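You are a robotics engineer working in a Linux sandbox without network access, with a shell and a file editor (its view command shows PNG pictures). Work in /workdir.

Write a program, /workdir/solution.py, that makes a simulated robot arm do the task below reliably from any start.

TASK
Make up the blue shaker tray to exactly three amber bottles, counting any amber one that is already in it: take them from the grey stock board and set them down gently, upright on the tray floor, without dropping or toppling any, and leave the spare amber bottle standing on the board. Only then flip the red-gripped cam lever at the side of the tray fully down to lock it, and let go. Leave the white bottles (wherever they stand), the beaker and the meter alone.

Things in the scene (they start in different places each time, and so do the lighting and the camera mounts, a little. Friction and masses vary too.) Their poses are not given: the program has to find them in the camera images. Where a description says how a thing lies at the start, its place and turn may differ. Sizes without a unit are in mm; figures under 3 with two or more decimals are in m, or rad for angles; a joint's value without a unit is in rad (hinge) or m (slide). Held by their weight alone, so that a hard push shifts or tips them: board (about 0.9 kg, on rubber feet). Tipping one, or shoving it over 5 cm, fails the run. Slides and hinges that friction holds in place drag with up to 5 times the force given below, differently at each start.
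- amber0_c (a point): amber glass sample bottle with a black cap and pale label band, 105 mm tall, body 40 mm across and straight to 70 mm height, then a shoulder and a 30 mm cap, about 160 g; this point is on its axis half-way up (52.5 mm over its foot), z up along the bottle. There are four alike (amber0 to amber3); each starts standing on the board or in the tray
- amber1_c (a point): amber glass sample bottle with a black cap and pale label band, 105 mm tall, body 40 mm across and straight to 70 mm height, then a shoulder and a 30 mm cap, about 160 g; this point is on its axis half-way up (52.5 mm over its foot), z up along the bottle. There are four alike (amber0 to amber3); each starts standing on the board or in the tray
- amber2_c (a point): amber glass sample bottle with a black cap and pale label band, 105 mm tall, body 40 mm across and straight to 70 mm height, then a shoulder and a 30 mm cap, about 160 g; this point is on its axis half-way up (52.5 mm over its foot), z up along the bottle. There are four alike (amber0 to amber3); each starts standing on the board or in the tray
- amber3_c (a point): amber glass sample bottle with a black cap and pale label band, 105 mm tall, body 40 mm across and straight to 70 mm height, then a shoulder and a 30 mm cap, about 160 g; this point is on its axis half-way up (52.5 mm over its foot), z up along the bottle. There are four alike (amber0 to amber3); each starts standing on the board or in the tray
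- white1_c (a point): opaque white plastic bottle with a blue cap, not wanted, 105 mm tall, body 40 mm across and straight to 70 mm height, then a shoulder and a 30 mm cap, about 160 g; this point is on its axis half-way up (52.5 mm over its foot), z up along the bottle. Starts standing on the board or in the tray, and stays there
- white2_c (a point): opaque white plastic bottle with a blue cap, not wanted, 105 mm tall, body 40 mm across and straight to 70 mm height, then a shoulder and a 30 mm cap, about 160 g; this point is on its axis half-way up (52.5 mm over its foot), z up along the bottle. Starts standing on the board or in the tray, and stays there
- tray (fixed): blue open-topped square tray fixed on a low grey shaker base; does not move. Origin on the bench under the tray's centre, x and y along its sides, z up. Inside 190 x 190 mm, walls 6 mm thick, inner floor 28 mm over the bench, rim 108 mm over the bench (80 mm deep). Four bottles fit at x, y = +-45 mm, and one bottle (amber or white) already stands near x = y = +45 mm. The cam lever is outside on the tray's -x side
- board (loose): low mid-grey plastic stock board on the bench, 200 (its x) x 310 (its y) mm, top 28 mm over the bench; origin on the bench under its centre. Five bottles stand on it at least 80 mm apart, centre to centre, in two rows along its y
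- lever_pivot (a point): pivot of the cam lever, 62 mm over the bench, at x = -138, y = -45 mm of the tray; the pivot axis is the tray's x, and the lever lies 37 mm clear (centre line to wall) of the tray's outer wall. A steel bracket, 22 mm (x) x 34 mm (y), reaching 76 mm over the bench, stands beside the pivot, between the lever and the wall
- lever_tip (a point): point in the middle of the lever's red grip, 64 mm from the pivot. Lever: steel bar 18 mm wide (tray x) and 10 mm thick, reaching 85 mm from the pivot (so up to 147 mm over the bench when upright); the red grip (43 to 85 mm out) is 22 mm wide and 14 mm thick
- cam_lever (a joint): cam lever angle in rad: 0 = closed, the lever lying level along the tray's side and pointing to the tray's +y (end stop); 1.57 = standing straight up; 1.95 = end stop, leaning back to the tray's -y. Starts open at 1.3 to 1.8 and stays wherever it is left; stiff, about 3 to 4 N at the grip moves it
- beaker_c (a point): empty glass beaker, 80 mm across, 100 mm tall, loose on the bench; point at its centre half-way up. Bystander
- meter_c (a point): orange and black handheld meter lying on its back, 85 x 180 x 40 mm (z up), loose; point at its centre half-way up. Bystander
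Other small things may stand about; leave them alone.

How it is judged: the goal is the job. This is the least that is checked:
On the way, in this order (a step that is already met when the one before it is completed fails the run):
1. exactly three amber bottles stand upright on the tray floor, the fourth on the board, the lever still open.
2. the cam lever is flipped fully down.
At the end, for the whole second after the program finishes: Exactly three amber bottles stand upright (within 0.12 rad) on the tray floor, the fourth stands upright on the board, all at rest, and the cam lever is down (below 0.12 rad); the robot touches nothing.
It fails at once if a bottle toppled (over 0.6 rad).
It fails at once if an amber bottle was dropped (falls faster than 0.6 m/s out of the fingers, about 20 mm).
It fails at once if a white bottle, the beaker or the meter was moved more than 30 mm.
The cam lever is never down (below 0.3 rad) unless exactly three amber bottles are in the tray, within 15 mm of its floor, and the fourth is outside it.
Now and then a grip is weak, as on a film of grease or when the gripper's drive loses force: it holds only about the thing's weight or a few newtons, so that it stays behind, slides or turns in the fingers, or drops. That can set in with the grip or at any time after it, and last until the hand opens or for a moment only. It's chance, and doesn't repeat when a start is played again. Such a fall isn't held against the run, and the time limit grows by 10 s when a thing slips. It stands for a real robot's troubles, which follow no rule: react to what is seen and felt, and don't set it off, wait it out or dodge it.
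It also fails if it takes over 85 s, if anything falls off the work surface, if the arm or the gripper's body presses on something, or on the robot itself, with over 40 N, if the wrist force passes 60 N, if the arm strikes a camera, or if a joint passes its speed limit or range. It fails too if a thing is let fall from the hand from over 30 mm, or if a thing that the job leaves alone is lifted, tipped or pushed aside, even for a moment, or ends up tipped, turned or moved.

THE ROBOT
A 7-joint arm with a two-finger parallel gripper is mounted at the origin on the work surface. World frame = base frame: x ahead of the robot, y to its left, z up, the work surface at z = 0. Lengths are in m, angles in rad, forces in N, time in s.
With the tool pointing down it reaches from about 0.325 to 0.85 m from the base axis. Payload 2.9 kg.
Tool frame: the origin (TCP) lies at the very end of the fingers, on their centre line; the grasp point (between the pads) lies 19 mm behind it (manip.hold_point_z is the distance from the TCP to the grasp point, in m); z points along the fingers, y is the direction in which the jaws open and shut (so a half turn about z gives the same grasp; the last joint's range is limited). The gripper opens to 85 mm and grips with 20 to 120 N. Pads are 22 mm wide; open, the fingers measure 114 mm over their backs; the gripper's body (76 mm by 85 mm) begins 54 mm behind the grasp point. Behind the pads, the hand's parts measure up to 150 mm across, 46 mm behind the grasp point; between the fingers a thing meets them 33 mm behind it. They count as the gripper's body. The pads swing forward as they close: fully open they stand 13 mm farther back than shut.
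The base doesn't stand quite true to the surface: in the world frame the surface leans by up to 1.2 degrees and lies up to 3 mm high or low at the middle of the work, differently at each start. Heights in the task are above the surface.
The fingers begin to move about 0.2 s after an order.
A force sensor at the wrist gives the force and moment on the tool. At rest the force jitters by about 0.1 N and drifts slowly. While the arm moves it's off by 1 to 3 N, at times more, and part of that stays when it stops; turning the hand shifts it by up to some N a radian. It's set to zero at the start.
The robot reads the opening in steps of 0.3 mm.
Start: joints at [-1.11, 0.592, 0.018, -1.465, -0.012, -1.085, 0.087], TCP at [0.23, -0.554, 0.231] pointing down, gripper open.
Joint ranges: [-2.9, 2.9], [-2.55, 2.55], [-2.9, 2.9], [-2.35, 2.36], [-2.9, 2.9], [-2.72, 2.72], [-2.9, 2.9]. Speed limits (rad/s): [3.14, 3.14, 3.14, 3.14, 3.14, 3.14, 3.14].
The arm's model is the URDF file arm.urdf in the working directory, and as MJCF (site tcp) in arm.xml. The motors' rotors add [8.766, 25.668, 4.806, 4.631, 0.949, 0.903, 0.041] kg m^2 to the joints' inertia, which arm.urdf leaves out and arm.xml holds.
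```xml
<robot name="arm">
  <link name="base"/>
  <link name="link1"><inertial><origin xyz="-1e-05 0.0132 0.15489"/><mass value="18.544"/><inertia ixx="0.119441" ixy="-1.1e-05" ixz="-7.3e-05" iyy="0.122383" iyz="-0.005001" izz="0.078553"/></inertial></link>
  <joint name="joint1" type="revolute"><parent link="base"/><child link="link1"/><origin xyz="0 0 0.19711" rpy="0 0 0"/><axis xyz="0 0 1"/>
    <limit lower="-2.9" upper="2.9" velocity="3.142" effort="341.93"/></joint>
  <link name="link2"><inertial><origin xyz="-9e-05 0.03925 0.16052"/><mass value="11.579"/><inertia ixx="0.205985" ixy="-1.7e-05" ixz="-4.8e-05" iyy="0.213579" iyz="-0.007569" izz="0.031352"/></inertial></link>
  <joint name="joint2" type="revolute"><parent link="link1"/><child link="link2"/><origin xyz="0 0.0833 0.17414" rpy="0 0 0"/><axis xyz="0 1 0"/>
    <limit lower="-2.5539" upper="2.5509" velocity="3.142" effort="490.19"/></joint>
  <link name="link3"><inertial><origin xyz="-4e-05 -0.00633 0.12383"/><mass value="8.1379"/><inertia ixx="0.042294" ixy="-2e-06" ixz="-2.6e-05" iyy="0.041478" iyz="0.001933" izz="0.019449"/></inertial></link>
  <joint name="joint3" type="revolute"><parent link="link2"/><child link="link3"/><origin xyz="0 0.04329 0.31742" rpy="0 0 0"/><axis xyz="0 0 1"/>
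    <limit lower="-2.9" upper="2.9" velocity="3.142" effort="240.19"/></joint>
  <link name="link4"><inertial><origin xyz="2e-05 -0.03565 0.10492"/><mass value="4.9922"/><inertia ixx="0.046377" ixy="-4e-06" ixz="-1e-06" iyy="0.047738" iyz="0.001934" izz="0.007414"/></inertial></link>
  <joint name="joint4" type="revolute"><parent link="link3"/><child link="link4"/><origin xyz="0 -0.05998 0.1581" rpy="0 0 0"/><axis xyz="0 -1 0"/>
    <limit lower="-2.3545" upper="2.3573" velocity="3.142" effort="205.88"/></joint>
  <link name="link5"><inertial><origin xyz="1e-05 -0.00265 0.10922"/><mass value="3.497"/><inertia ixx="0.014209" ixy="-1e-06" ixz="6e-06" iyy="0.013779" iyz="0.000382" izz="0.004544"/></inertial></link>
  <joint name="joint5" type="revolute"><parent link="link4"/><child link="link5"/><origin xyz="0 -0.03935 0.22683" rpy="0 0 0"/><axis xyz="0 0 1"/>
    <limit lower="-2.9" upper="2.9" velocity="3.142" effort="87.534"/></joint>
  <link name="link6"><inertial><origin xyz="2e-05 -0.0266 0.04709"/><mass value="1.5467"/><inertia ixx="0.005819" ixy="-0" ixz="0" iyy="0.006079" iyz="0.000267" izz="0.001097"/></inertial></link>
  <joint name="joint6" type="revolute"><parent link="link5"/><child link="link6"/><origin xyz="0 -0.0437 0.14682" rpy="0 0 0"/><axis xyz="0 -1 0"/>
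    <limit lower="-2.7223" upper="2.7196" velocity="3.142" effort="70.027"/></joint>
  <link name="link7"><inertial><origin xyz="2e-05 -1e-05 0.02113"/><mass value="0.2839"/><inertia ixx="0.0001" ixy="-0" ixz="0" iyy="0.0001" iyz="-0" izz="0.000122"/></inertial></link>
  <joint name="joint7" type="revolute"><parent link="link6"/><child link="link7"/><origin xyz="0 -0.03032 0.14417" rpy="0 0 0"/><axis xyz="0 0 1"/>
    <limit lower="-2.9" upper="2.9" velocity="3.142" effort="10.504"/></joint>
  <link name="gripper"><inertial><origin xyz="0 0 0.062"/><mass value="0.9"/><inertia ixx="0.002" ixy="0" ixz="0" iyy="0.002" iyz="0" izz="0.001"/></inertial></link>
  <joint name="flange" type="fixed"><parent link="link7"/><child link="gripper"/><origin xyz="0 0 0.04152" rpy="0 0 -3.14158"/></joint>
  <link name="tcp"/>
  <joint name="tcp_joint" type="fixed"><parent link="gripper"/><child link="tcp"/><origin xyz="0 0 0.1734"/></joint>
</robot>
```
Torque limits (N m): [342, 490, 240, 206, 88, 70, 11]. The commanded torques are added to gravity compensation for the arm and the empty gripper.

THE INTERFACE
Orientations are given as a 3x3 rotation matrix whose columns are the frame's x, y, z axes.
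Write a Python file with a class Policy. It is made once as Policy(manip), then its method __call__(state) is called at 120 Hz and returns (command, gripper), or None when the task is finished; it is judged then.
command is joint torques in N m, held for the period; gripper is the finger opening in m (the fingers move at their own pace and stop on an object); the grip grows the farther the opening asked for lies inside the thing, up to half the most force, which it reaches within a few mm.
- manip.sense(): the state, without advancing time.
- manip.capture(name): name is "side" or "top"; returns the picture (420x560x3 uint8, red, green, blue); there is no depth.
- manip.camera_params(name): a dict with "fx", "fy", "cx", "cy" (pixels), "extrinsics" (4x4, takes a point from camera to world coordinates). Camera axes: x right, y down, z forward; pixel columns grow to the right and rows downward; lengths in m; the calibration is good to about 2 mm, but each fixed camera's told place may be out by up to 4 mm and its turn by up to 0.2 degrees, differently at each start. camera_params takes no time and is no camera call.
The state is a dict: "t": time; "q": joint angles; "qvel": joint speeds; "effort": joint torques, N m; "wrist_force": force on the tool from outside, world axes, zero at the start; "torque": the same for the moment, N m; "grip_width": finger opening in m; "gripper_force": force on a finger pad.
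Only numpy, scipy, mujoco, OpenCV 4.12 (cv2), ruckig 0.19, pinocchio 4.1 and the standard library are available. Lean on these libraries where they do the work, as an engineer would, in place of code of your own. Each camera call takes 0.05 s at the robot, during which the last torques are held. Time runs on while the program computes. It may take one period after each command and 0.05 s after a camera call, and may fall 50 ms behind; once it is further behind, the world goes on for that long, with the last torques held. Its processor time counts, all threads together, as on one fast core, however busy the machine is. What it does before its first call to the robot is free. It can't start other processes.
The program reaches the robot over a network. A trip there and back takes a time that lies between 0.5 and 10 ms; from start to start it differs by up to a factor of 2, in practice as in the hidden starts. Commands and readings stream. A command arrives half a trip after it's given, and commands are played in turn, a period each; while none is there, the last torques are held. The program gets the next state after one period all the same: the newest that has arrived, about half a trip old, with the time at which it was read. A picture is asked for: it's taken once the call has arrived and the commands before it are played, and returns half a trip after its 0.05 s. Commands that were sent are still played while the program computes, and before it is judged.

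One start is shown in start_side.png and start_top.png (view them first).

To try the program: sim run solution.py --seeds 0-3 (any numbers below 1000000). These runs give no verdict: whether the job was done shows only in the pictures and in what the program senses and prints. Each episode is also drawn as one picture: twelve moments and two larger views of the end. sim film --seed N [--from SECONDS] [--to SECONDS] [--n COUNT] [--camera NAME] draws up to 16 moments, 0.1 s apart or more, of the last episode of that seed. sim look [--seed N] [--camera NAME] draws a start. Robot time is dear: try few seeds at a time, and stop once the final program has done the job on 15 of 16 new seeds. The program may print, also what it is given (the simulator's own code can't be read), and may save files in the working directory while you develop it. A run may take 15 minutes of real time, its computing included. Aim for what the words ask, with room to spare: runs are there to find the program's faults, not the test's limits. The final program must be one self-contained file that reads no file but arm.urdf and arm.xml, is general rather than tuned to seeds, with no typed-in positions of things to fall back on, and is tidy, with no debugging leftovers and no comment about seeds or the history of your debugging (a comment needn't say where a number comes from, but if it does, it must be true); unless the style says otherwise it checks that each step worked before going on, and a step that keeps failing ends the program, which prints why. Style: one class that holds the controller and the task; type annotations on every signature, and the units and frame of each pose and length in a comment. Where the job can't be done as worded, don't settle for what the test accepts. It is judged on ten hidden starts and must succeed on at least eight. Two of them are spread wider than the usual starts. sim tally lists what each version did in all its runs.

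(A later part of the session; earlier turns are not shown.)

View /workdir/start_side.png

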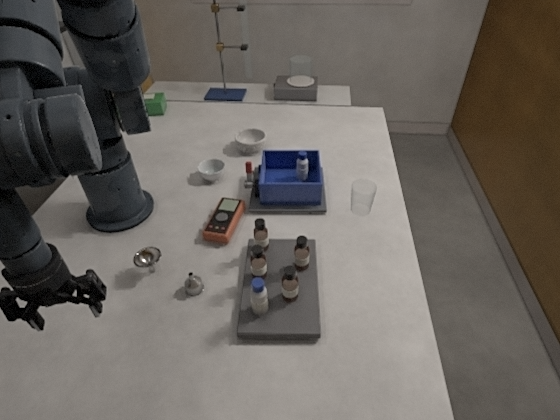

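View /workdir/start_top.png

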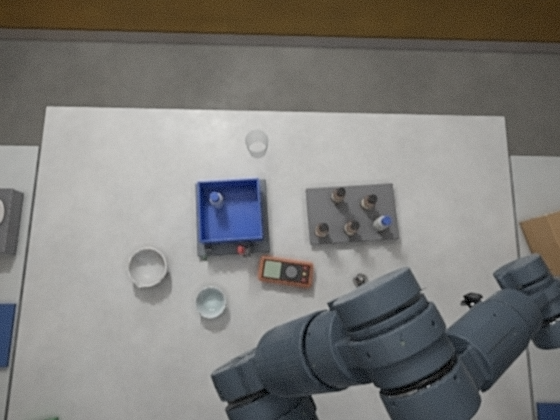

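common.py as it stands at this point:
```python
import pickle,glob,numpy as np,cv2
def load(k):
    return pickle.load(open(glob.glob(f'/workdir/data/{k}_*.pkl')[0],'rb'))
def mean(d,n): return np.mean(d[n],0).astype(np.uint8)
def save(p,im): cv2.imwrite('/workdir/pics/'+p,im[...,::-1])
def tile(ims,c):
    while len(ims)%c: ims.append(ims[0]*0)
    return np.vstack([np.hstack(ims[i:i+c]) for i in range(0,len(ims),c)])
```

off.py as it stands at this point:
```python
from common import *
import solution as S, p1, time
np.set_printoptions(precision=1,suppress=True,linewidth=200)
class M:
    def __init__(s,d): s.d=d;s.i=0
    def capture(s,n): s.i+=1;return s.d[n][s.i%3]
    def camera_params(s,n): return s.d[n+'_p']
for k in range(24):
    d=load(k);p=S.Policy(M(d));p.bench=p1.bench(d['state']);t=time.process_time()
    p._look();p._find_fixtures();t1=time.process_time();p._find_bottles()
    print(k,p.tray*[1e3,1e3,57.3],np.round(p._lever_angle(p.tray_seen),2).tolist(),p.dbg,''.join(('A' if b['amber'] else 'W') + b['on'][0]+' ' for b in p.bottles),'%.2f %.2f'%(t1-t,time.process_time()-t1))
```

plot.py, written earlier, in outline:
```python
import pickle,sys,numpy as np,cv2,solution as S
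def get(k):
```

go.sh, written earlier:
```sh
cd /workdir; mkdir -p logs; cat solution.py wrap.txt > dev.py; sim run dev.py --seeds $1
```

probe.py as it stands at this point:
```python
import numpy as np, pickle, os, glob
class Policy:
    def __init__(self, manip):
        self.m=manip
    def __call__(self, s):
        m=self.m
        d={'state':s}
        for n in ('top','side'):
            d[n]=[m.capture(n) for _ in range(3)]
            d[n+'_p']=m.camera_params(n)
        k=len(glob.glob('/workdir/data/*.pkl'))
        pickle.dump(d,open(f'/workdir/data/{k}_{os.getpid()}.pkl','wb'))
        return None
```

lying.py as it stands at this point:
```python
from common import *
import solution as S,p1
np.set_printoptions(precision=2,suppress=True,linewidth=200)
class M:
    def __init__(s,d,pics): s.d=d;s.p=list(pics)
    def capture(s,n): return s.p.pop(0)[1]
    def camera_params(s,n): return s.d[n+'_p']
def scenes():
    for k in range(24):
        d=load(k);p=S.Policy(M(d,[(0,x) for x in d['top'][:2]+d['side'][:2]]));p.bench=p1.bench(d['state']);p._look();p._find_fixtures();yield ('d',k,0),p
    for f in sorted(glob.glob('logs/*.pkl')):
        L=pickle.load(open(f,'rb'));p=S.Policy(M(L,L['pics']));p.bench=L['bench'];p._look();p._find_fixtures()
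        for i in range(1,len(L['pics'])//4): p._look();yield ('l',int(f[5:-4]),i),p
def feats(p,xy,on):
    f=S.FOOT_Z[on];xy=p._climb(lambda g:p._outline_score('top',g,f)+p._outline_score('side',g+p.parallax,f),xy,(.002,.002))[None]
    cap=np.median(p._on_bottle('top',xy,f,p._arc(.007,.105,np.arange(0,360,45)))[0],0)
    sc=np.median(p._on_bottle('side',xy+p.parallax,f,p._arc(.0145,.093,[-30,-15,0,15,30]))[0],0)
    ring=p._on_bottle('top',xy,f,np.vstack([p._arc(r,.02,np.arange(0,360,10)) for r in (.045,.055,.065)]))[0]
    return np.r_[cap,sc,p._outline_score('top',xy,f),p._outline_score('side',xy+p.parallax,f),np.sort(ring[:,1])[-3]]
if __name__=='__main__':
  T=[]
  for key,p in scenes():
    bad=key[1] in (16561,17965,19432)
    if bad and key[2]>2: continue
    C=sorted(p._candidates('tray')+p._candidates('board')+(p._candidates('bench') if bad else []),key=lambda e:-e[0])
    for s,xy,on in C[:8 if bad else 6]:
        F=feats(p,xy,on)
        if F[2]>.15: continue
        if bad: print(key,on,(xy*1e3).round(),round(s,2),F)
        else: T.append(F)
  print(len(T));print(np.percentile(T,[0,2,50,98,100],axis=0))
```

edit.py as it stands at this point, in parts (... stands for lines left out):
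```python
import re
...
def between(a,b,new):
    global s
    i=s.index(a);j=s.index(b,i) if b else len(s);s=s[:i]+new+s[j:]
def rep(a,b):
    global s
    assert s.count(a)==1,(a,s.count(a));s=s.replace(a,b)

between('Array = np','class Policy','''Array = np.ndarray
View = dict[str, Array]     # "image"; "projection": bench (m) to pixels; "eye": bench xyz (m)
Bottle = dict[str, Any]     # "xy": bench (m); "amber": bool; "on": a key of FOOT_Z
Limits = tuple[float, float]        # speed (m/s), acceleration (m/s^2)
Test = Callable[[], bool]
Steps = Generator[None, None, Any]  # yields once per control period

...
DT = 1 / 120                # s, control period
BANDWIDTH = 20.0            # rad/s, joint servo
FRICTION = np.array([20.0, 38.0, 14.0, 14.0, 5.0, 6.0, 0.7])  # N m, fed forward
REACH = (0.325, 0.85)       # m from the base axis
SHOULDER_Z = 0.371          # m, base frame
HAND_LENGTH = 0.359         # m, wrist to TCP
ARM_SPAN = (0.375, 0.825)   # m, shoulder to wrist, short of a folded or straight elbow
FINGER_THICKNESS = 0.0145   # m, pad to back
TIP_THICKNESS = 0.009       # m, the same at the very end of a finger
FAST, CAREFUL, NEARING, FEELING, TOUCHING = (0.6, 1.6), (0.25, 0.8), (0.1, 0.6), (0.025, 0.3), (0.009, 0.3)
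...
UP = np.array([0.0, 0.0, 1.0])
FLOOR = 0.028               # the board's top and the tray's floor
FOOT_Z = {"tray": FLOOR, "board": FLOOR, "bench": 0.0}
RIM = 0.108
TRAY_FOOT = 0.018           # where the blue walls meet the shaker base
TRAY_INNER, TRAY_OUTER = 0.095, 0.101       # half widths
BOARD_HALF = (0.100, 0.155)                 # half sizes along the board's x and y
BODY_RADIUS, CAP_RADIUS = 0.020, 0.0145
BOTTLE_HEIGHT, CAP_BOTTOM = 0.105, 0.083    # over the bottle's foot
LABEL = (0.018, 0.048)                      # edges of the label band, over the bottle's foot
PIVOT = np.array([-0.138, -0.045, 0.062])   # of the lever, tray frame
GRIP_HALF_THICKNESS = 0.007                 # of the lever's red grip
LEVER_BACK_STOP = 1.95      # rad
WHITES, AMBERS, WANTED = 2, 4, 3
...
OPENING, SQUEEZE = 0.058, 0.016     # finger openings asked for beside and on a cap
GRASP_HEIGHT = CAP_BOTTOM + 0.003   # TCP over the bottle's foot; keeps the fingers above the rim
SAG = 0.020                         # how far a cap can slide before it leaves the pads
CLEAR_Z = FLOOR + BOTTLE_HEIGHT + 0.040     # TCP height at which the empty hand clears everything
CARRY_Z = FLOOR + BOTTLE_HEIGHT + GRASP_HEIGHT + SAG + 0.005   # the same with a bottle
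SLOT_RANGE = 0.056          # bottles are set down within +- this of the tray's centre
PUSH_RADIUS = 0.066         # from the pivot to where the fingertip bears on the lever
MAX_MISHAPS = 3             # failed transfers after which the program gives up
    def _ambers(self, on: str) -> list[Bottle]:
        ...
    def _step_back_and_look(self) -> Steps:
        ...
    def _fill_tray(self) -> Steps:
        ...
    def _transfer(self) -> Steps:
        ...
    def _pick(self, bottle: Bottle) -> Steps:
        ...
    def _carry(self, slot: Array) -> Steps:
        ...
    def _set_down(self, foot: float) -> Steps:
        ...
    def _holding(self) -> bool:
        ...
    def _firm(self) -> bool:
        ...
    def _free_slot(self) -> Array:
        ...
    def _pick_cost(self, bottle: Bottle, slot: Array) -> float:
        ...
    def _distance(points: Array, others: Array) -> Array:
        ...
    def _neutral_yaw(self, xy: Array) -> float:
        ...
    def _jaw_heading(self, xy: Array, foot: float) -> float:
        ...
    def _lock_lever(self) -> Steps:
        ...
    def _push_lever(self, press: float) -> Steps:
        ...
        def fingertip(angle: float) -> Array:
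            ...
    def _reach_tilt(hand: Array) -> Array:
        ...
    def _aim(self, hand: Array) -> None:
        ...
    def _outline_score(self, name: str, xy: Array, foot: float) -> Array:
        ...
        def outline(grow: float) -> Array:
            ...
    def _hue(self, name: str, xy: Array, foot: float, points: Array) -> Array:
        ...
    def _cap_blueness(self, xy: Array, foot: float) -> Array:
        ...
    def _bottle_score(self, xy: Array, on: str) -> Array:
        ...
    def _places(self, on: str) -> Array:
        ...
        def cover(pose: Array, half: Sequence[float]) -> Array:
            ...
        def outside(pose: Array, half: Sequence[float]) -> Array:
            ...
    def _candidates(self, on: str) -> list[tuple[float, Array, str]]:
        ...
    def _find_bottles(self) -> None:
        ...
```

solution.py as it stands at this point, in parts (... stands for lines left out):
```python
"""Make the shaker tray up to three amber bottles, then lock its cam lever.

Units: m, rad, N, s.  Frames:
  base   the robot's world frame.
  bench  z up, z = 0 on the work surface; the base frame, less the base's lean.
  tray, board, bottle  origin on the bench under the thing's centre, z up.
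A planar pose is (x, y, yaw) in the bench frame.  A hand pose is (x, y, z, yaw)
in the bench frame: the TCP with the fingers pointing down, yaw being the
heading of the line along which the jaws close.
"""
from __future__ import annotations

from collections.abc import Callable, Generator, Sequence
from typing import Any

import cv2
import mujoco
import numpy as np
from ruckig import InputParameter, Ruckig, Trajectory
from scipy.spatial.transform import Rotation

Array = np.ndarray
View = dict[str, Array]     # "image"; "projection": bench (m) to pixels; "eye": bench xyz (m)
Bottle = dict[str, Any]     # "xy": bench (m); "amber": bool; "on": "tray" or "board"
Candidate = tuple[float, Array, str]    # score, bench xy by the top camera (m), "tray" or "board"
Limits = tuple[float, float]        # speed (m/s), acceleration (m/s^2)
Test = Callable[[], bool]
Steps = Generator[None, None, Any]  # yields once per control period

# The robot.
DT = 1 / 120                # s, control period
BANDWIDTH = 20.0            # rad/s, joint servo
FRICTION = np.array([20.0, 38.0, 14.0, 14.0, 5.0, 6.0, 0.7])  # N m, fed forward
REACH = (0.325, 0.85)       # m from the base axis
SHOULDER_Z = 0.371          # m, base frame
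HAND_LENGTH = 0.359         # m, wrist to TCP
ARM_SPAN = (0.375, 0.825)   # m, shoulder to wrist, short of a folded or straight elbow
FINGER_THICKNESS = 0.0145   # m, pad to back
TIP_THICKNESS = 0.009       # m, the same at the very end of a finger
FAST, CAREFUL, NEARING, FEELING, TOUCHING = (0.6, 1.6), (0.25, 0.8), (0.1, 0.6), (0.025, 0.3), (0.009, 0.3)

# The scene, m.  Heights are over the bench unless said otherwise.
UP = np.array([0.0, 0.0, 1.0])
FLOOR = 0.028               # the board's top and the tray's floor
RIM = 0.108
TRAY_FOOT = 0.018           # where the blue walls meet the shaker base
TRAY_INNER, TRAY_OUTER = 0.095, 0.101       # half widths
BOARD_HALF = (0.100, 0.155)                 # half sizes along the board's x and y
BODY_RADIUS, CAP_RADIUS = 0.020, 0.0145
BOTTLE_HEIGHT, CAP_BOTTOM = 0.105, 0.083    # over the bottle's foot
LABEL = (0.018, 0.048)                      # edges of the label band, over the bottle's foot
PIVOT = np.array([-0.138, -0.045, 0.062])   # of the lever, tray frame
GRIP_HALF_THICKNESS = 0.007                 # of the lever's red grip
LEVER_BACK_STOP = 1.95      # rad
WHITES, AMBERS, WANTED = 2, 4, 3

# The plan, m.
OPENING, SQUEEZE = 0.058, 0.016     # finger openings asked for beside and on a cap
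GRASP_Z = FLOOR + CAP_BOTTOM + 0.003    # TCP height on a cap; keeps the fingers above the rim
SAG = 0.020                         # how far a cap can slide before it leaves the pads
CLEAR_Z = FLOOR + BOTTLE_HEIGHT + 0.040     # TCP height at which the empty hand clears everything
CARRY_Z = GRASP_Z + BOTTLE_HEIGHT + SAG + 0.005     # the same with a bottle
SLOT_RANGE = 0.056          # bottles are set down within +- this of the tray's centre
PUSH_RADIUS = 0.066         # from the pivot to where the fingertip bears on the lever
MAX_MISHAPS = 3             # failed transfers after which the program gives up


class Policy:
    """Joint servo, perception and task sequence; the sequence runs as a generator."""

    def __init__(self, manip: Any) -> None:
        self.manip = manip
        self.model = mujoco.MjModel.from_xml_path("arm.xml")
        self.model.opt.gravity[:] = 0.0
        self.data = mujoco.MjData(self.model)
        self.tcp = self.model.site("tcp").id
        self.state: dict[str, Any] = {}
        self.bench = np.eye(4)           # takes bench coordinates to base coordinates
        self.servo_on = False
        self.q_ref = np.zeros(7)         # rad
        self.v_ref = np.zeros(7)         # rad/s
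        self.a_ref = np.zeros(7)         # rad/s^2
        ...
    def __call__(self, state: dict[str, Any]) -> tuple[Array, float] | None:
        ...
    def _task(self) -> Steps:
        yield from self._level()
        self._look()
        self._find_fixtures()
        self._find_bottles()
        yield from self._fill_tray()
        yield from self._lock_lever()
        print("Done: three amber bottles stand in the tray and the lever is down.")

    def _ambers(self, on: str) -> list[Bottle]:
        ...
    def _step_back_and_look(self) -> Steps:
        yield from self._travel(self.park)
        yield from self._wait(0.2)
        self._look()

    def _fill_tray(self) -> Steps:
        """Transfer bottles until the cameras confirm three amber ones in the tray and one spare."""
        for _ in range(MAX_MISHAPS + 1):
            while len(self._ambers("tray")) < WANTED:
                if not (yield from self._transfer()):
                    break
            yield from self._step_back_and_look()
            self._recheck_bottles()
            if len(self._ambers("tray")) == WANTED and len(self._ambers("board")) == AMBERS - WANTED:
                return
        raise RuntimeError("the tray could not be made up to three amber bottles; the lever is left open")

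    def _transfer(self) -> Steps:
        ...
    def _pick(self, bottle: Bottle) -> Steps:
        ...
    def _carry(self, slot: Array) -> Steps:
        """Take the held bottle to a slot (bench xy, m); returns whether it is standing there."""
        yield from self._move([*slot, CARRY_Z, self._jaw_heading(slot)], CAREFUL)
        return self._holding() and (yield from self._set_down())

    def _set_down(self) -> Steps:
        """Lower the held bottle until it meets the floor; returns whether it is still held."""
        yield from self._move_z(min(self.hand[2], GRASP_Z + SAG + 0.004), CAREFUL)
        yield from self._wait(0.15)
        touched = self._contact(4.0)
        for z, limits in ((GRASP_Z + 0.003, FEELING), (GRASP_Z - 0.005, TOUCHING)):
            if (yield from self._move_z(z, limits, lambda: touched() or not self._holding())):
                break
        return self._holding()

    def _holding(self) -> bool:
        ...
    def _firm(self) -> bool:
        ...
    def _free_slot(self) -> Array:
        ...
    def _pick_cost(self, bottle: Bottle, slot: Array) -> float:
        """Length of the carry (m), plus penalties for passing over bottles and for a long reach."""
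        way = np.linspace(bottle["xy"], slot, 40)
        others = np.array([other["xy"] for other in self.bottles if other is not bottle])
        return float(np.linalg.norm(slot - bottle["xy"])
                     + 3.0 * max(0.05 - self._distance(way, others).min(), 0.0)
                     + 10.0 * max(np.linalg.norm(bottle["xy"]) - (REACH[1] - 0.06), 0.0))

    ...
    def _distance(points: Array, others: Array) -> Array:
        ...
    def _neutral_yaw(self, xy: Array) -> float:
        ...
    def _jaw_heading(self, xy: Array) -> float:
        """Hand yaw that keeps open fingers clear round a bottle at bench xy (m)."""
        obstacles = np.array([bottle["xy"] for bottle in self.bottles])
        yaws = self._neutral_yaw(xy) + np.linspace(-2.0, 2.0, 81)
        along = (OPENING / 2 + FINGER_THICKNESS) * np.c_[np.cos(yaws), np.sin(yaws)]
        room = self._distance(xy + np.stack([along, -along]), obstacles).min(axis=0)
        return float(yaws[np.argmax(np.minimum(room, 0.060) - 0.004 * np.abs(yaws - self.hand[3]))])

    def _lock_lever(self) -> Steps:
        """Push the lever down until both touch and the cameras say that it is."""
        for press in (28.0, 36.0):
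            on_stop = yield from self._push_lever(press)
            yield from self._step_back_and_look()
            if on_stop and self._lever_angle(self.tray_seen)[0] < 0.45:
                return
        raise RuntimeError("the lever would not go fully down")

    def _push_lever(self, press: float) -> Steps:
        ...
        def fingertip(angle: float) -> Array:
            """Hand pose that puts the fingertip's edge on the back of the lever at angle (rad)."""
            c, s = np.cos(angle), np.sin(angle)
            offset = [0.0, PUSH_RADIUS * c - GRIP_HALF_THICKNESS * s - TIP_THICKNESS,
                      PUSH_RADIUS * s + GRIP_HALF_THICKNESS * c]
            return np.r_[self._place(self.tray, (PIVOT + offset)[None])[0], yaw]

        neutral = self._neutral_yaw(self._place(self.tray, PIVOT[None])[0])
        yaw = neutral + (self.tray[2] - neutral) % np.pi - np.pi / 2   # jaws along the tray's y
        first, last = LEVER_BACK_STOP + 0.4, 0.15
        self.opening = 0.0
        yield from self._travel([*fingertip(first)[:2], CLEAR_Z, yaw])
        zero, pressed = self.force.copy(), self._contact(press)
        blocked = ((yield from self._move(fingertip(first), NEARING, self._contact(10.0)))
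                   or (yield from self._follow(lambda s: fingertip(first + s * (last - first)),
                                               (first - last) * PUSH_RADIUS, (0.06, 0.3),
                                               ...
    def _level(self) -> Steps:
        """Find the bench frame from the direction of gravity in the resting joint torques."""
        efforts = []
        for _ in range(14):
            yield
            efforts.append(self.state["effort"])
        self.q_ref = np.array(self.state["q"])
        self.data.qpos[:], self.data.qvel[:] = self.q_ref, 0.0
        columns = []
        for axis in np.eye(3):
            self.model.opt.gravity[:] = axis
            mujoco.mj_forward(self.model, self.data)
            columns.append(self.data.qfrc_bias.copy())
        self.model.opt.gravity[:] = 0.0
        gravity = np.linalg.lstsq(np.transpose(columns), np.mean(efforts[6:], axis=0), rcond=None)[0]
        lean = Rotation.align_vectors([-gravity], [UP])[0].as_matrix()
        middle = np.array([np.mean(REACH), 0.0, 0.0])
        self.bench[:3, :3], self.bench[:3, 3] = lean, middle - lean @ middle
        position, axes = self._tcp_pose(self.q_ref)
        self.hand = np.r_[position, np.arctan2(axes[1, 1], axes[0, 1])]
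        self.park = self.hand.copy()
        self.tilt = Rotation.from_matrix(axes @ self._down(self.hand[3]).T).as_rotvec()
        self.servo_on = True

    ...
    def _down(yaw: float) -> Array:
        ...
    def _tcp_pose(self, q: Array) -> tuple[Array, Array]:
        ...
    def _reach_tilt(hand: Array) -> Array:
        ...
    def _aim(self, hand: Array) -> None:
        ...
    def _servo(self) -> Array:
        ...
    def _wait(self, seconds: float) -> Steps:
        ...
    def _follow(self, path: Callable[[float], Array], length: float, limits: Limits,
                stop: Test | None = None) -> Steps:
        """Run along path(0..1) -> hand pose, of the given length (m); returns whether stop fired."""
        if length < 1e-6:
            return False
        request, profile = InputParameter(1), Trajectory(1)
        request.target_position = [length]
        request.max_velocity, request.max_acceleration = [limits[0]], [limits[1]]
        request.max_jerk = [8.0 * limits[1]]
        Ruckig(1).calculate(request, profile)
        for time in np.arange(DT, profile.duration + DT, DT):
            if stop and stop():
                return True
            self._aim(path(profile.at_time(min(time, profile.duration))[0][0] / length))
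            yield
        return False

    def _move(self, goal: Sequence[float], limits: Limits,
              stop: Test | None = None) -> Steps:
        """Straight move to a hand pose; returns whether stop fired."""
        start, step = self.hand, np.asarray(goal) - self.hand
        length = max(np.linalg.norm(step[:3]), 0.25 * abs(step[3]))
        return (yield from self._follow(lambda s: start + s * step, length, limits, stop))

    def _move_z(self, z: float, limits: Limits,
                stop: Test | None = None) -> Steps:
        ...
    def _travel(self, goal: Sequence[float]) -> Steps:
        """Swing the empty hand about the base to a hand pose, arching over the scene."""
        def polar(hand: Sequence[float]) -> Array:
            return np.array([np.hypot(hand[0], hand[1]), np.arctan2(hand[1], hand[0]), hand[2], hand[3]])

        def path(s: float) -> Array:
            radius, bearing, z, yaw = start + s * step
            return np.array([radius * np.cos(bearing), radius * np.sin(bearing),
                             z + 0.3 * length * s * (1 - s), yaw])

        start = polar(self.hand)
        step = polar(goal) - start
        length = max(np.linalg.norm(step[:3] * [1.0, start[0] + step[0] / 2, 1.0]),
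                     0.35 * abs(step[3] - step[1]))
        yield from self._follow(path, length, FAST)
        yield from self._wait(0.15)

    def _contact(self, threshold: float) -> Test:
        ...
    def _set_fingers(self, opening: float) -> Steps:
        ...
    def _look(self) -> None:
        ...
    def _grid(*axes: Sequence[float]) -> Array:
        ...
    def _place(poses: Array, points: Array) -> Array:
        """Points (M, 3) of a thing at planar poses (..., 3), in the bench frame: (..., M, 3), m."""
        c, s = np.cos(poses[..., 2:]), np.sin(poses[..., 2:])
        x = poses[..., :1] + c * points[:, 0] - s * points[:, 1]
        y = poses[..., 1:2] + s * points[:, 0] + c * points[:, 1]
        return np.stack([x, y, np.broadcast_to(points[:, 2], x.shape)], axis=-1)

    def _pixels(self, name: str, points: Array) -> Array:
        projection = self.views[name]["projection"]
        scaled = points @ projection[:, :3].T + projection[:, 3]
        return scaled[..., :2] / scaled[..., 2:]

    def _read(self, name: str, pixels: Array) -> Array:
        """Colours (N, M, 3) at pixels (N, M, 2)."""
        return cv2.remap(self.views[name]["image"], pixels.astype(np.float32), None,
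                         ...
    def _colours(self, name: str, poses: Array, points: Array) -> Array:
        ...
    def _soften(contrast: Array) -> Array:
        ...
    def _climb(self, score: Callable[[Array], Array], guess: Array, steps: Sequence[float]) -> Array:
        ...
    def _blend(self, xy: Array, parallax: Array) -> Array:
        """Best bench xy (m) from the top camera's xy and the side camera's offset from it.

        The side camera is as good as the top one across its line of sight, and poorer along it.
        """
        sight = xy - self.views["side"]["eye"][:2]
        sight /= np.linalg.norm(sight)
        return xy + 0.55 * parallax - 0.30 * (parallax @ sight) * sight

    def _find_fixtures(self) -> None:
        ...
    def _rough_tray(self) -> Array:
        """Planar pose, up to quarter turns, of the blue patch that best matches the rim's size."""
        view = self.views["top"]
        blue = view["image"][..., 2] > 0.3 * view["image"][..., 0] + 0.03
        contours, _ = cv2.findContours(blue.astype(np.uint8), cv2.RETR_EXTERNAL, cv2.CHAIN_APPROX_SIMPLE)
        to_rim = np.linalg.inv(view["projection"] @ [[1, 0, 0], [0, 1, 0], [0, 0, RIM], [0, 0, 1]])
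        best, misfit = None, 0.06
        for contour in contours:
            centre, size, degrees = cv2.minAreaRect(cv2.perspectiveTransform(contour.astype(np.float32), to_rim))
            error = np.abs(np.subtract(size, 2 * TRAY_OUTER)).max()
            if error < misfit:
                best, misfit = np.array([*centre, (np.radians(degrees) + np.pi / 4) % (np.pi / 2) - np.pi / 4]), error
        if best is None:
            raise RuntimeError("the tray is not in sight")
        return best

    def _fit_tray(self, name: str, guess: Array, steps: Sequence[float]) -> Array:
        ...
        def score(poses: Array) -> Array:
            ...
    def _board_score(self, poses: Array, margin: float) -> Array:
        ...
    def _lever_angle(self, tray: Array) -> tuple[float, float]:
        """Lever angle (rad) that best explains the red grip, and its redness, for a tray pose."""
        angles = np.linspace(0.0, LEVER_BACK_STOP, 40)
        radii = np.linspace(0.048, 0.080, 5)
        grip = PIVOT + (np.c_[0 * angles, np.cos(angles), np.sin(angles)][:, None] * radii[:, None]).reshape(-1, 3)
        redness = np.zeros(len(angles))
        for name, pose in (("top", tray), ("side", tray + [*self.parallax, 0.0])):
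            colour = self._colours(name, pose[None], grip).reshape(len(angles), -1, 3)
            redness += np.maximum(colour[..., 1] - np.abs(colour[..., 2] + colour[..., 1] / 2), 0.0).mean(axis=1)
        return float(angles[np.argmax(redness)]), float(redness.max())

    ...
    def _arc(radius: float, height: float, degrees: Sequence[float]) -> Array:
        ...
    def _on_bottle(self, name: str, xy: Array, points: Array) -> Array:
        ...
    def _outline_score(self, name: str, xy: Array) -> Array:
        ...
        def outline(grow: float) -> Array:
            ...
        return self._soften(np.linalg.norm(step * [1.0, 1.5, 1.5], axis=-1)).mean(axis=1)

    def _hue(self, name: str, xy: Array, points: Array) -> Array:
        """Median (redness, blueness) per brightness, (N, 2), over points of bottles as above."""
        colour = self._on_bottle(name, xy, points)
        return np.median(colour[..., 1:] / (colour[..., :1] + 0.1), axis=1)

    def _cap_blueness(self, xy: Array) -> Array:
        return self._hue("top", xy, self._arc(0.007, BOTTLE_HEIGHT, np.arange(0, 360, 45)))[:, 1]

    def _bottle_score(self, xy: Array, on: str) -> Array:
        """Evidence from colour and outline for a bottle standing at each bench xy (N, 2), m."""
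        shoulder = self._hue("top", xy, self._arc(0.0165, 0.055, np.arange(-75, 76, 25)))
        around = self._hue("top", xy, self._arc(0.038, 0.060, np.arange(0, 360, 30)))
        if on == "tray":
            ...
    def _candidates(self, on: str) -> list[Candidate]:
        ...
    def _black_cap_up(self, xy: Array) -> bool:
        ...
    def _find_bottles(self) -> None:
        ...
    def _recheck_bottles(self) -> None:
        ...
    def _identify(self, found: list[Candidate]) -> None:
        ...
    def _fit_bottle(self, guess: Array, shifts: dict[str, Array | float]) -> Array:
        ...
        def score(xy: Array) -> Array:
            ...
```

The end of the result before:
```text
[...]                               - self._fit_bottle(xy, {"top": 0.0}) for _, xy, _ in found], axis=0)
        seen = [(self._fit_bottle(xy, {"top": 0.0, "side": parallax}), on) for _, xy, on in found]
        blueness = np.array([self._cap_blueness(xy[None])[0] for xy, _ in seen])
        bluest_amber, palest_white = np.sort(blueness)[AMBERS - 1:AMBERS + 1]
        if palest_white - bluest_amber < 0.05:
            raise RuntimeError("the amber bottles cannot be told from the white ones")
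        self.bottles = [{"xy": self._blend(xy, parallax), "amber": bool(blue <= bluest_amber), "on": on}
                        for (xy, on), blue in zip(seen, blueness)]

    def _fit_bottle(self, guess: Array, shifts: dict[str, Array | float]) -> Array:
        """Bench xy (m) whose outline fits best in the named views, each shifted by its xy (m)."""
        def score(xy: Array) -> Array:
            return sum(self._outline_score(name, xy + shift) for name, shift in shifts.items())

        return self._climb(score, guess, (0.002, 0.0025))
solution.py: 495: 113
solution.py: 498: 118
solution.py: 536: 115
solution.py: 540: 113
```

```bash
cd /workdir; sed -i "s/k=len(glob.glob('\/workdir\/data\/\*.pkl'))/k=100+os.getpid()/" probe.py; sim run probe.py --seeds 100-139 | tail -1; cat > off.py <<'E'
from common import *
import solution as S, p1
np.set_printoptions(precision=2,suppress=True,linewidth=200)
class M:
    def __init__(s,d): s.d=d;s.i=0
    def capture(s,n): s.i+=1;return s.d[n][s.i%3]
    def camera_params(s,n): return s.d[n+'_p']
rows=[];ims=[]
for f in sorted(glob.glob('data/*.pkl')):
    d=pickle.load(open(f,'rb'));p=S.Policy(M(d));p.bench=p1.bench(d['state'])
    p._look();p._find_fixtures();p._find_bottles()
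    T,B=p._candidates('tray'),p._candidates('board');red=[p._lever_angle(p.tray_seen+[0,0,k*np.pi/2]) for k in range(4)]
    bl=np.sort([p._cap_blueness(e[1][None])[0] for e in T[:1]+B[:5]])
    p._recheck_bottles()
    xy=np.array([b['xy'] for b in p.bottles]);loc=p._place(np.array([0,0,-p.tray[2]]),np.c_[xy-p.tray[:2],np.zeros(6)])[[b['on']=='tray' for b in p.bottles]][0]
    n=3-len(p._ambers('tray'));gaps=[]
    for i in range(n):
        s=p._free_slot();gaps.append(p._distance(s,np.array([b['xy'] for b in p.bottles])));p.bottles.append(dict(xy=s,amber=True,on='tray'))
    rows.append([T[0][0],T[0][0]-T[1][0],B[4][0],B[4][0]-B[5][0],red[0][0],red[0][1],max(r[1] for r in red[1:]),bl[4]-bl[3],*p.tray,*p.board_seen,np.linalg.norm(xy,axis=1).max(),min(gaps),np.sort(np.linalg.norm(xy[:,None]-xy,axis=-1).ravel())[6]])
    ims.append((rows[-1][3],d['top'][0][130:330,120:440]))
rows=np.array(rows);print(len(rows),'tray, margin, board5, margin, lever, red, otherred, blue gap, tray xyyaw, board xyyaw, rmax, slotgap, spacing');print(np.percentile(rows,[0,5,50,100],axis=0).round(3))
save('t.png',tile([i for _,i in sorted(ims,key=lambda e:e[0])[:12]],4))
uv=p._pixels('top',np.array([[x,-.3,.11] for x in (.25,.3,.35,.4)]));print(uv)
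E
python off.py; python -c "
from plot import *
import glob
for f in glob.glob('logs/*.pkl'):
    L,A=get(f[5:-4]);m=(A['op']==.016)&(A['hand'][:,2]<.1375)&(A['hand'][:,2]>.1165)&(np.gradient(A['hand'][:,2])<0)
    if m.any(): print('%.1f'%np.ptp(A['f'][m,2]),end=' ')"
```

View /workdir/pics/t.png

```text
40 run
64 tray, margin, board5, margin, lever, red, otherred, blue gap, tray xyyaw, board xyyaw, rmax, slotgap, spacing
[[ 0.48  0.21  0.4   0.11  1.3   0.24  0.    0.26  0.46 -0.34 -0.14  0.48 -0.34 -0.15  0.57  0.08  0.07]
 [ 0.52  0.26  0.48  0.2   1.31  0.41  0.    0.32  0.5  -0.31 -0.13  0.49 -0.29 -0.12  0.6   0.08  0.07]
 [ 0.71  0.44  0.62  0.36  1.55  0.59  0.    0.47  0.56  0.12 -0.03  0.55 -0.12  0.01  0.67  0.09  0.07]
 [ 0.89  0.63  0.73  0.47  1.85  0.9   0.09  0.68  0.67  0.3   0.15  0.66  0.32  0.16  0.79  0.09  0.1 ]]
[[380.96 307.91]
 [380.71 291.3 ]
 [380.46 274.93]
 [380.22 258.8 ]]
1.6 2.5 2.3 2.5 1.5 2.0 2.1 2.0 2.2
```

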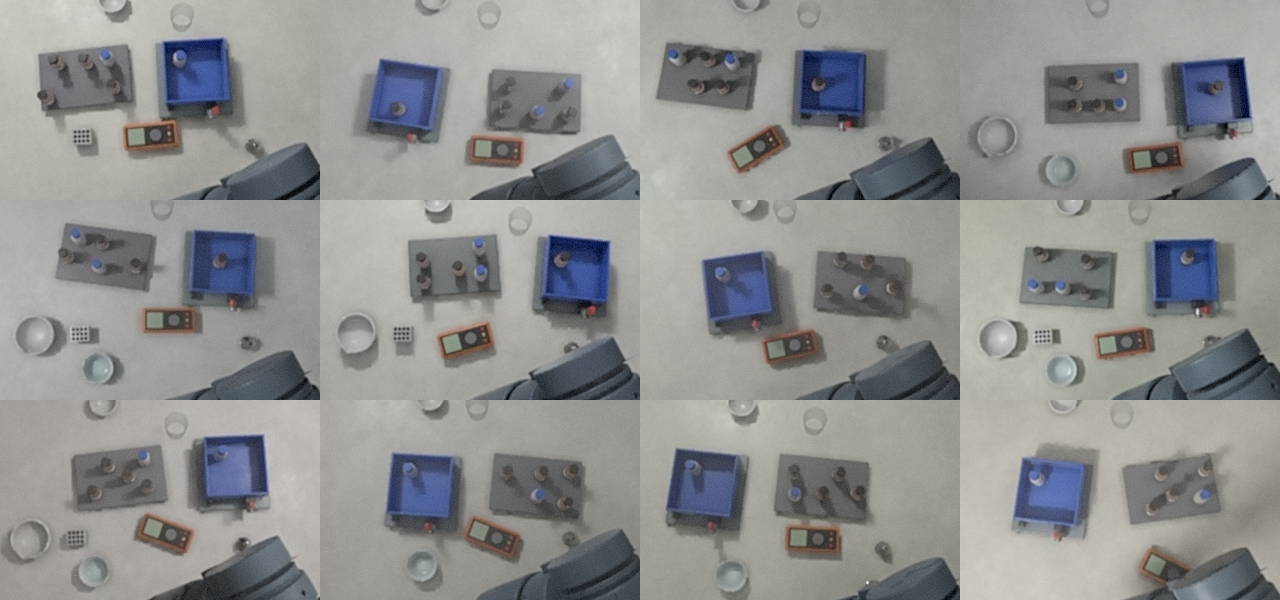

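```bash
cd /workdir; cat > edit5.py <<'E'
exec(open('edit.py').read().split("between('Array = np'")[0])
between('Array = np','class Policy','''Array = np.ndarray
View = dict[str, Array]               # "image"; "projection": bench (m) to pixels; "eye": bench xyz (m)
Bottle = dict[str, Any]               # "xy": bench (m); "amber": bool; "on": "tray" or "board"
Candidate = tuple[float, Array, str]  # score; bench xy by the top camera (m); "tray" or "board"
Limits = tuple[float, float]          # speed (m/s), acceleration (m/s^2)
Test = Callable[[], bool]
Steps = Generator[None, None, Any]    # yields once per control period

# The robot.
DT = 1 / 120                # s, control period
BANDWIDTH = 20.0            # rad/s, joint servo
FRICTION = np.array([20.0, 38.0, 14.0, 14.0, 5.0, 6.0, 0.7])  # N m, joint friction fed forward
REACH = (0.325, 0.85)       # m from the base axis
SHOULDER_Z = 0.371          # m, base frame
HAND_LENGTH = 0.359         # m, wrist to TCP
ARM_SPAN = (0.375, 0.825)   # m, shoulder to wrist, short of a folded or straight elbow
FINGER_THICKNESS = 0.0145   # m, pad to back
TIP_THICKNESS = 0.009       # m, the same at the very end of a finger

# Limits of the hand's motions.
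FAST = (0.6, 1.6)           # empty, above the scene
CAREFUL = (0.25, 0.8)       # with a bottle, or among things
NEARING = (0.1, 0.6)        # down beside a cap or the lever
SWEEPING = (0.06, 0.3)      # pushing the lever
FEELING = (0.025, 0.3)      # contact is possible
TOUCHING = (0.009, 0.3)     # contact is expected

# The scene, m.  Heights are over the bench unless said otherwise.
UP = np.array([0.0, 0.0, 1.0])
FLOOR = 0.028                               # the board's top and the tray's floor
RIM = 0.108
TRAY_FOOT = 0.018                           # where the blue walls meet the shaker base
TRAY_INNER, TRAY_OUTER = 0.095, 0.101       # half widths
BOARD_HALF = (0.100, 0.155)                 # half sizes along the board's x and y
BODY_RADIUS, CAP_RADIUS = 0.020, 0.0145
BOTTLE_HEIGHT, CAP_BOTTOM = 0.105, 0.083    # over the bottle's foot
LABEL = (0.018, 0.048)                      # edges of the label band, over the bottle's foot
PIVOT = np.array([-0.138, -0.045, 0.062])   # of the lever, tray frame
GRIP_HALF_THICKNESS = 0.007                 # of the lever's red grip
LEVER_BACK_STOP = 1.95                      # rad
WHITES, AMBERS, WANTED = 2, 4, 3

# The plan, m.  Heights are the TCP's, over the bench.
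OPENING, SQUEEZE = 0.058, 0.016             # finger openings asked for beside and on a cap
SAG = 0.020                                 # how far a cap can slide before it leaves the pads
GRASP_Z = FLOOR + CAP_BOTTOM + 0.003        # pads on a cap, fingers above the tray's rim
CLEAR_Z = FLOOR + BOTTLE_HEIGHT + 0.040     # the empty hand clears bottles and lever
CARRY_Z = GRASP_Z + BOTTLE_HEIGHT + SAG + 0.005  # a held bottle clears the others, even if it sags
SLOT_RANGE = 0.056                          # bottles go within +- this of the tray's centre, tray x and y
PUSH_RADIUS = 0.066                         # from the pivot to where the fingertip bears on the lever
PARK_TURN = -0.25                           # rad about the base, from the start pose out of the cameras' way
MAX_MISHAPS = 3                             # failed transfers that are tried again


''')
rep('''        self._look()
        self._find_fixtures()''','''        yield from self._step_back_and_look()
        self._find_fixtures()''')
rep('self.park = self.hand.copy()','self.park = np.r_[Rotation.from_rotvec(PARK_TURN * UP).apply(position), self.hand[3] + PARK_TURN]')
between('        touched = self._contact(4.0)','        return self._holding()\n\n    def _holding','''        early, due = self._contact(6.0), self._contact(4.0)   # contact comes early if the bottle sagged
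        if not (yield from self._move_z(GRASP_Z + 0.003, FEELING, lambda: early() or not self._holding())):
            yield from self._move_z(GRASP_Z - 0.005, TOUCHING, lambda: due() or not self._holding())
''')
rep('PUSH_RADIUS, (0.06, 0.3),','PUSH_RADIUS, SWEEPING,')
rep('''            centre, size, degrees = cv2.minAreaRect(cv2.perspectiveTransform(contour.astype(np.float32), to_rim))
''','''            on_rim = cv2.perspectiveTransform(contour.astype(np.float32), to_rim)
            centre, size, degrees = cv2.minAreaRect(on_rim)
''')
rep('np.array([*centre, (np.radians(degrees) + np.pi / 4) % (np.pi / 2) - np.pi / 4]), error','np.array([*centre, np.radians((degrees + 45) % 90 - 45)]), error')
rep('''        radii = np.linspace(0.048, 0.080, 5)
        grip = PIVOT + (np.c_[0 * angles, np.cos(angles), np.sin(angles)][:, None] * radii[:, None]).reshape(-1, 3)
''','''        directions = np.c_[np.zeros_like(angles), np.cos(angles), np.sin(angles)]
        grip = PIVOT + np.linspace(0.048 * directions, 0.080 * directions, 5, axis=1).reshape(-1, 3)
''')
rep('''            redness += np.maximum(colour[..., 1] - np.abs(colour[..., 2] + colour[..., 1] / 2), 0.0).mean(axis=1)
''','''            orange = np.abs(colour[..., 2] + colour[..., 1] / 2)   # zero for a pure red
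            redness += np.maximum(colour[..., 1] - orange, 0.0).mean(axis=1)
''')
rep('''        """Lever angle (rad) that best explains the red grip, and its redness, for a tray pose."""''','''        """Lever angle (rad) that best explains the red grip, and its redness, for a planar tray pose."""''')
rep('''        """Best bench xy (m) from the top camera's xy and the side camera's offset from it.

        The side camera is as good as the top one across its line of sight, and poorer along it.''','''        """Best bench xy (m) from the top camera's xy and the side camera's offset from it.

        The side camera gets about half the weight across its line of sight, a quarter along it.''')
rep('''    def _pixels(self, name: str, points: Array) -> Array:
''','''    def _pixels(self, name: str, points: Array) -> Array:
        """Pixels (..., 2) at which a camera sees bench points (..., 3), m."""
''')
rep('''    def _cap_blueness(self, xy: Array) -> Array:
''','''    def _cap_blueness(self, xy: Array) -> Array:
        """Blueness from above of the caps of bottles standing at bench xy (N, 2), m."""
''')
rep('''                stop: Test | None = None) -> Steps:
        return (yield from self._move([*self.hand''','''                stop: Test | None = None) -> Steps:
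        """Vertical move to TCP height z (m over the bench); returns whether stop fired."""
        return (yield from self._move([*self.hand''')
rep('"""Length of the carry (m), plus penalties for passing over bottles and for a long reach."""','"""Way (m) to a slot (bench xy), plus penalties for passing over bottles and for a long reach."""')
rep('''        def polar(hand: Sequence[float]) -> Array:
''','''        def polar(hand: Sequence[float]) -> Array:
            """A hand pose as radius (m), bearing (rad), z (m), yaw (rad)."""
''')
rep('"""Make the shaker','"""Make the shaker') 
rep('''  tray, board, bottle  origin on the bench under the thing's centre, z up.
''','''  tray, board  origin on the bench under the thing's centre, z up.
''')
rep('''heading of the line along which the jaws close.
''','''heading of the line along which the jaws close.

Things are found by fitting their known outlines to both cameras' pictures.
Bottles are carried by the cap and set down by touch; the lever is pushed along
its arc with the shut fingertips.
''')
rep('''as above."""''','''at bench xy (m)."""''')
open('solution.py','w').write(s)
E
python edit5.py; awk 'length>110{print FILENAME": "FNR": "length}' solution.py; sed -n '/def _tcp_pose/,/- perception/p' solution.py; sed -i "s/for i in range(1,len/for i in range(1,len/" lying.py; bash go.sh 200-203
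```

```text
    def _tcp_pose(self, q: Array) -> tuple[Array, Array]:
        """TCP position (m) and axes in the bench frame."""
        self.data.qpos[:] = q
        mujoco.mj_kinematics(self.model, self.data)
        back = self.bench[:3, :3].T
        return (back @ (self.data.site_xpos[self.tcp] - self.bench[:3, 3]),
                back @ self.data.site_xmat[self.tcp].reshape(3, 3))

    @staticmethod
    def _reach_tilt(hand: Array) -> Array:
        """Tilt (rotation vector, rad) that a hand pose at the edge of the reach needs; else zero."""
        radius, rise = np.hypot(hand[0], hand[1]), hand[2] + HAND_LENGTH - SHOULDER_Z
        nearest, farthest = np.sqrt(np.maximum(np.square(ARM_SPAN) - rise ** 2, 0.0))
        return (radius - np.clip(radius, nearest, farthest)) / HAND_LENGTH * np.cross(hand[:3], UP) / radius

    def _aim(self, hand: Array) -> None:
        """Advance the joint reference by one period, to the given hand pose."""
        self.hand = hand
        self.tilt += 0.1 * (self._reach_tilt(hand) - self.tilt)
        goal = Rotation.from_rotvec(self.tilt).as_matrix() @ self._down(hand[3])
        q, jacobian, lean = self.q_ref.copy(), np.zeros((6, 7)), self.bench[:3, :3]
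        free = [0, 1, 3, 4, 5, 6]        # the upper arm's roll stays as it started
        for _ in range(2):
            position, axes = self._tcp_pose(q)
            mujoco.mj_comPos(self.model, self.data)
            mujoco.mj_jacSite(self.model, self.data, jacobian[:3], jacobian[3:], self.tcp)
            turn = Rotation.from_matrix(goal @ axes.T).as_rotvec()
            q[free] += np.linalg.solve(jacobian[:, free], np.r_[lean @ (hand[:3] - position), lean @ turn])
        speed = (q - self.q_ref) / DT
        if np.abs(speed).max() > 2.8 or np.any(np.abs(q) > self.model.jnt_range[:, 1] - 0.02):
            raise RuntimeError("the way leads out of the arm's reach")
        self.a_ref = np.clip((speed - self.v_ref) / DT, -8.0, 8.0)
        self.q_ref, self.v_ref = q, speed

    def _servo(self) -> Array:
        """Computed-torque control with an integral term; joint torques in N m."""
        q, speed = self.state["q"], self.state["qvel"]
        self.data.qpos[:], self.data.qvel[:] = q, self.v_ref
        mujoco.mj_forward(self.model, self.data)
        error = self.q_ref - q
        wanted = self.a_ref + BANDWIDTH ** 2 * error + 1.6 * BANDWIDTH * (self.v_ref - speed)
        torque, drift = np.zeros(7), np.zeros(7)
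        mujoco.mj_mulM(self.model, self.data, torque, wanted)
        mujoco.mj_mulM(self.model, self.data, drift, BANDWIDTH ** 3 / 5 * error)
        if np.abs(self.v_ref).max() > 1e-3:
            self.integral += DT * drift
        else:                            # at rest, stiction would only wind it up
            self.integral *= 0.99
        return torque + self.integral + self.data.qfrc_bias + FRICTION * np.tanh(self.v_ref / 0.004)

    def _wait(self, seconds: float) -> Steps:
        for _ in range(round(seconds / DT)):
            self._aim(self.hand)
            yield

    def _follow(self, path: Callable[[float], Array], length: float, limits: Limits,
                stop: Test | None = None) -> Steps:
        """Run along path(0..1) -> hand pose, of the given length (m); returns whether stop fired."""
        if length < 1e-6:
            return False
        request, profile = InputParameter(1), Trajectory(1)
        request.target_position = [length]
        request.max_velocity, request.max_acceleration = [limits[0]], [limits[1]]
        request.max_jerk = [8.0 * limits[1]]
        Ruckig(1).calculate(request, profile)
        for time in np.arange(DT, profile.duration + DT, DT):
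            if stop and stop():
                return True
            self._aim(path(profile.at_time(min(time, profile.duration))[0][0] / length))
            yield
        return False

    def _move(self, goal: Sequence[float], limits: Limits,
              stop: Test | None = None) -> Steps:
        """Straight move to a hand pose; returns whether stop fired."""
        start, step = self.hand, np.asarray(goal) - self.hand
        length = max(np.linalg.norm(step[:3]), 0.25 * abs(step[3]))
        return (yield from self._follow(lambda s: start + s * step, length, limits, stop))

    def _move_z(self, z: float, limits: Limits,
                stop: Test | None = None) -> Steps:
        """Vertical move to TCP height z (m over the bench); returns whether stop fired."""
        return (yield from self._move([*self.hand[:2], z, self.hand[3]], limits, stop))

    def _travel(self, goal: Sequence[float]) -> Steps:
        """Swing the empty hand about the base to a hand pose, arching over the scene."""
        def polar(hand: Sequence[float]) -> Array:
            """A hand pose as radius (m), bearing (rad), z (m), yaw (rad)."""
            return np.array([np.hypot(hand[0], hand[1]), np.arctan2(hand[1], hand[0]), hand[2], hand[3]])

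        def path(s: float) -> Array:
            radius, bearing, z, yaw = start + s * step
            return np.array([radius * np.cos(bearing), radius * np.sin(bearing),
                             z + 0.3 * length * s * (1 - s), yaw])

        start = polar(self.hand)
        step = polar(goal) - start
        length = max(np.linalg.norm(step[:3] * [1.0, start[0] + step[0] / 2, 1.0]),
                     0.35 * abs(step[3] - step[1]))
        yield from self._follow(path, length, FAST)
        yield from self._wait(0.15)

    def _contact(self, threshold: float) -> Test:
        """A test for an upward wrist force that has grown by threshold (N) from now."""
        zero = self.force[2]
        return lambda: self.force[2] - zero > threshold

    def _set_fingers(self, opening: float) -> Steps:
        """Ease the fingers to an opening (m) and let them come to rest."""
        for self.opening in np.linspace(self.opening, opening, 60):
            yield from self._wait(DT)
        yield from self._wait(0.35)

    # ------------------------------------------------------------ perception
seed 200: ran (37.6 s, 0.65 s of it while the program computed)
  peaks (forces smoothed over 0.04 s; joint_speed as a share of its limit): {'wrist_N': 32.99, 'joint_speed': 0.38}
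  printed:
    [0.73, 0.78, 0.76, 0.72, 0.71, 0.63]
    t 1.2 Atr Wbo Abo Abo Wbo Abo
    [0.78, 0.75, 0.74, 0.74, 0.72, 0.71]
    t 25.3 Wbo[-0.7  1.3] Atr[-0.8 -1.1] Atr[-1.8  1.1] Atr[-0.5  0. ] Abo[0.1 0.3] Wbo[-0.5  0.5]
    lever True z 70.7
    Done: three amber bottles stand in the tray and the lever is down.
    log /workdir/logs/32495.pkl
seed 201: ran (37.35 s, 0.61 s of it while the program computed)
  peaks (forces smoothed over 0.04 s; joint_speed as a share of its limit): {'wrist_N': 33.26, 'joint_speed': 0.37}
  printed:
    [0.71, 0.84, 0.83, 0.78, 0.77, 0.76]
    t 1.2 Atr Wbo Wbo Abo Abo Abo
    [0.84, 0.83, 0.77, 0.72, 0.72, 0.71]
    t 25.1 Wbo[ 0.3 -0.5] Wbo[ 0.4 -2.7] Abo[ 0.2 -1.2] Atr[ 1.4 -0.2] Atr[-0.2  0.1] Atr[ 3. -2.]
    lever True z 66.6
    Done: three amber bottles stand in the tray and the lever is down.
    log /workdir/logs/32494.pkl
seed 202: ran (37.63 s, 0.66 s of it while the program computed)
  peaks (forces smoothed over 0.04 s; joint_speed as a share of its limit): {'wrist_N': 29.6, 'joint_speed': 0.36}
  printed:
    [0.72, 0.78, 0.77, 0.61, 0.61, 0.55]
    t 1.2 Atr Wbo Wbo Abo Abo Abo
    [0.78, 0.77, 0.73, 0.72, 0.67, 0.61]
    t 24.7 Wbo[-0.8 -0.1] Wbo[-0.4  0.4] Atr[-0.3 -2.1] Atr[-0.8 -0.2] Atr[-2.4  0.3] Abo[-2.   1.8]
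    lever True z 66.4
    Done: three amber bottles stand in the tray and the lever is down.
    log /workdir/logs/32493.pkl
seed 203: ran (37.28 s, 0.67 s of it while the program computed)
  peaks (forces smoothed over 0.04 s; joint_speed as a share of its limit): {'wrist_N': 29.99, 'joint_speed': 0.38}
  printed:
    [0.75, 0.79, 0.77, 0.72, 0.69, 0.64]
    t 1.2 Atr Wbo Wbo Abo Abo Abo
    [0.78, 0.77, 0.74, 0.72, 0.7, 0.66]
    t 24.5 Wbo[ 0.2 -0.2] Wbo[-0.3  0. ] Atr[-1.5 -0.2] Atr[5.  8.1] Atr[-1.9  5.8] Abo[-0.6 -0.6]
    lever True z 70.6
    Done: three amber bottles stand in the tray and the lever is down.
    log /workdir/logs/32500.pkl
seed 200 drawn, picture: /workdir/pics/film_79_200.png
seed 201 drawn, picture: /workdir/pics/film_79_201.png
seed 202 drawn, picture: /workdir/pics/film_79_202.png
seed 203 drawn, picture: /workdir/pics/film_79_203.png
4 run
```

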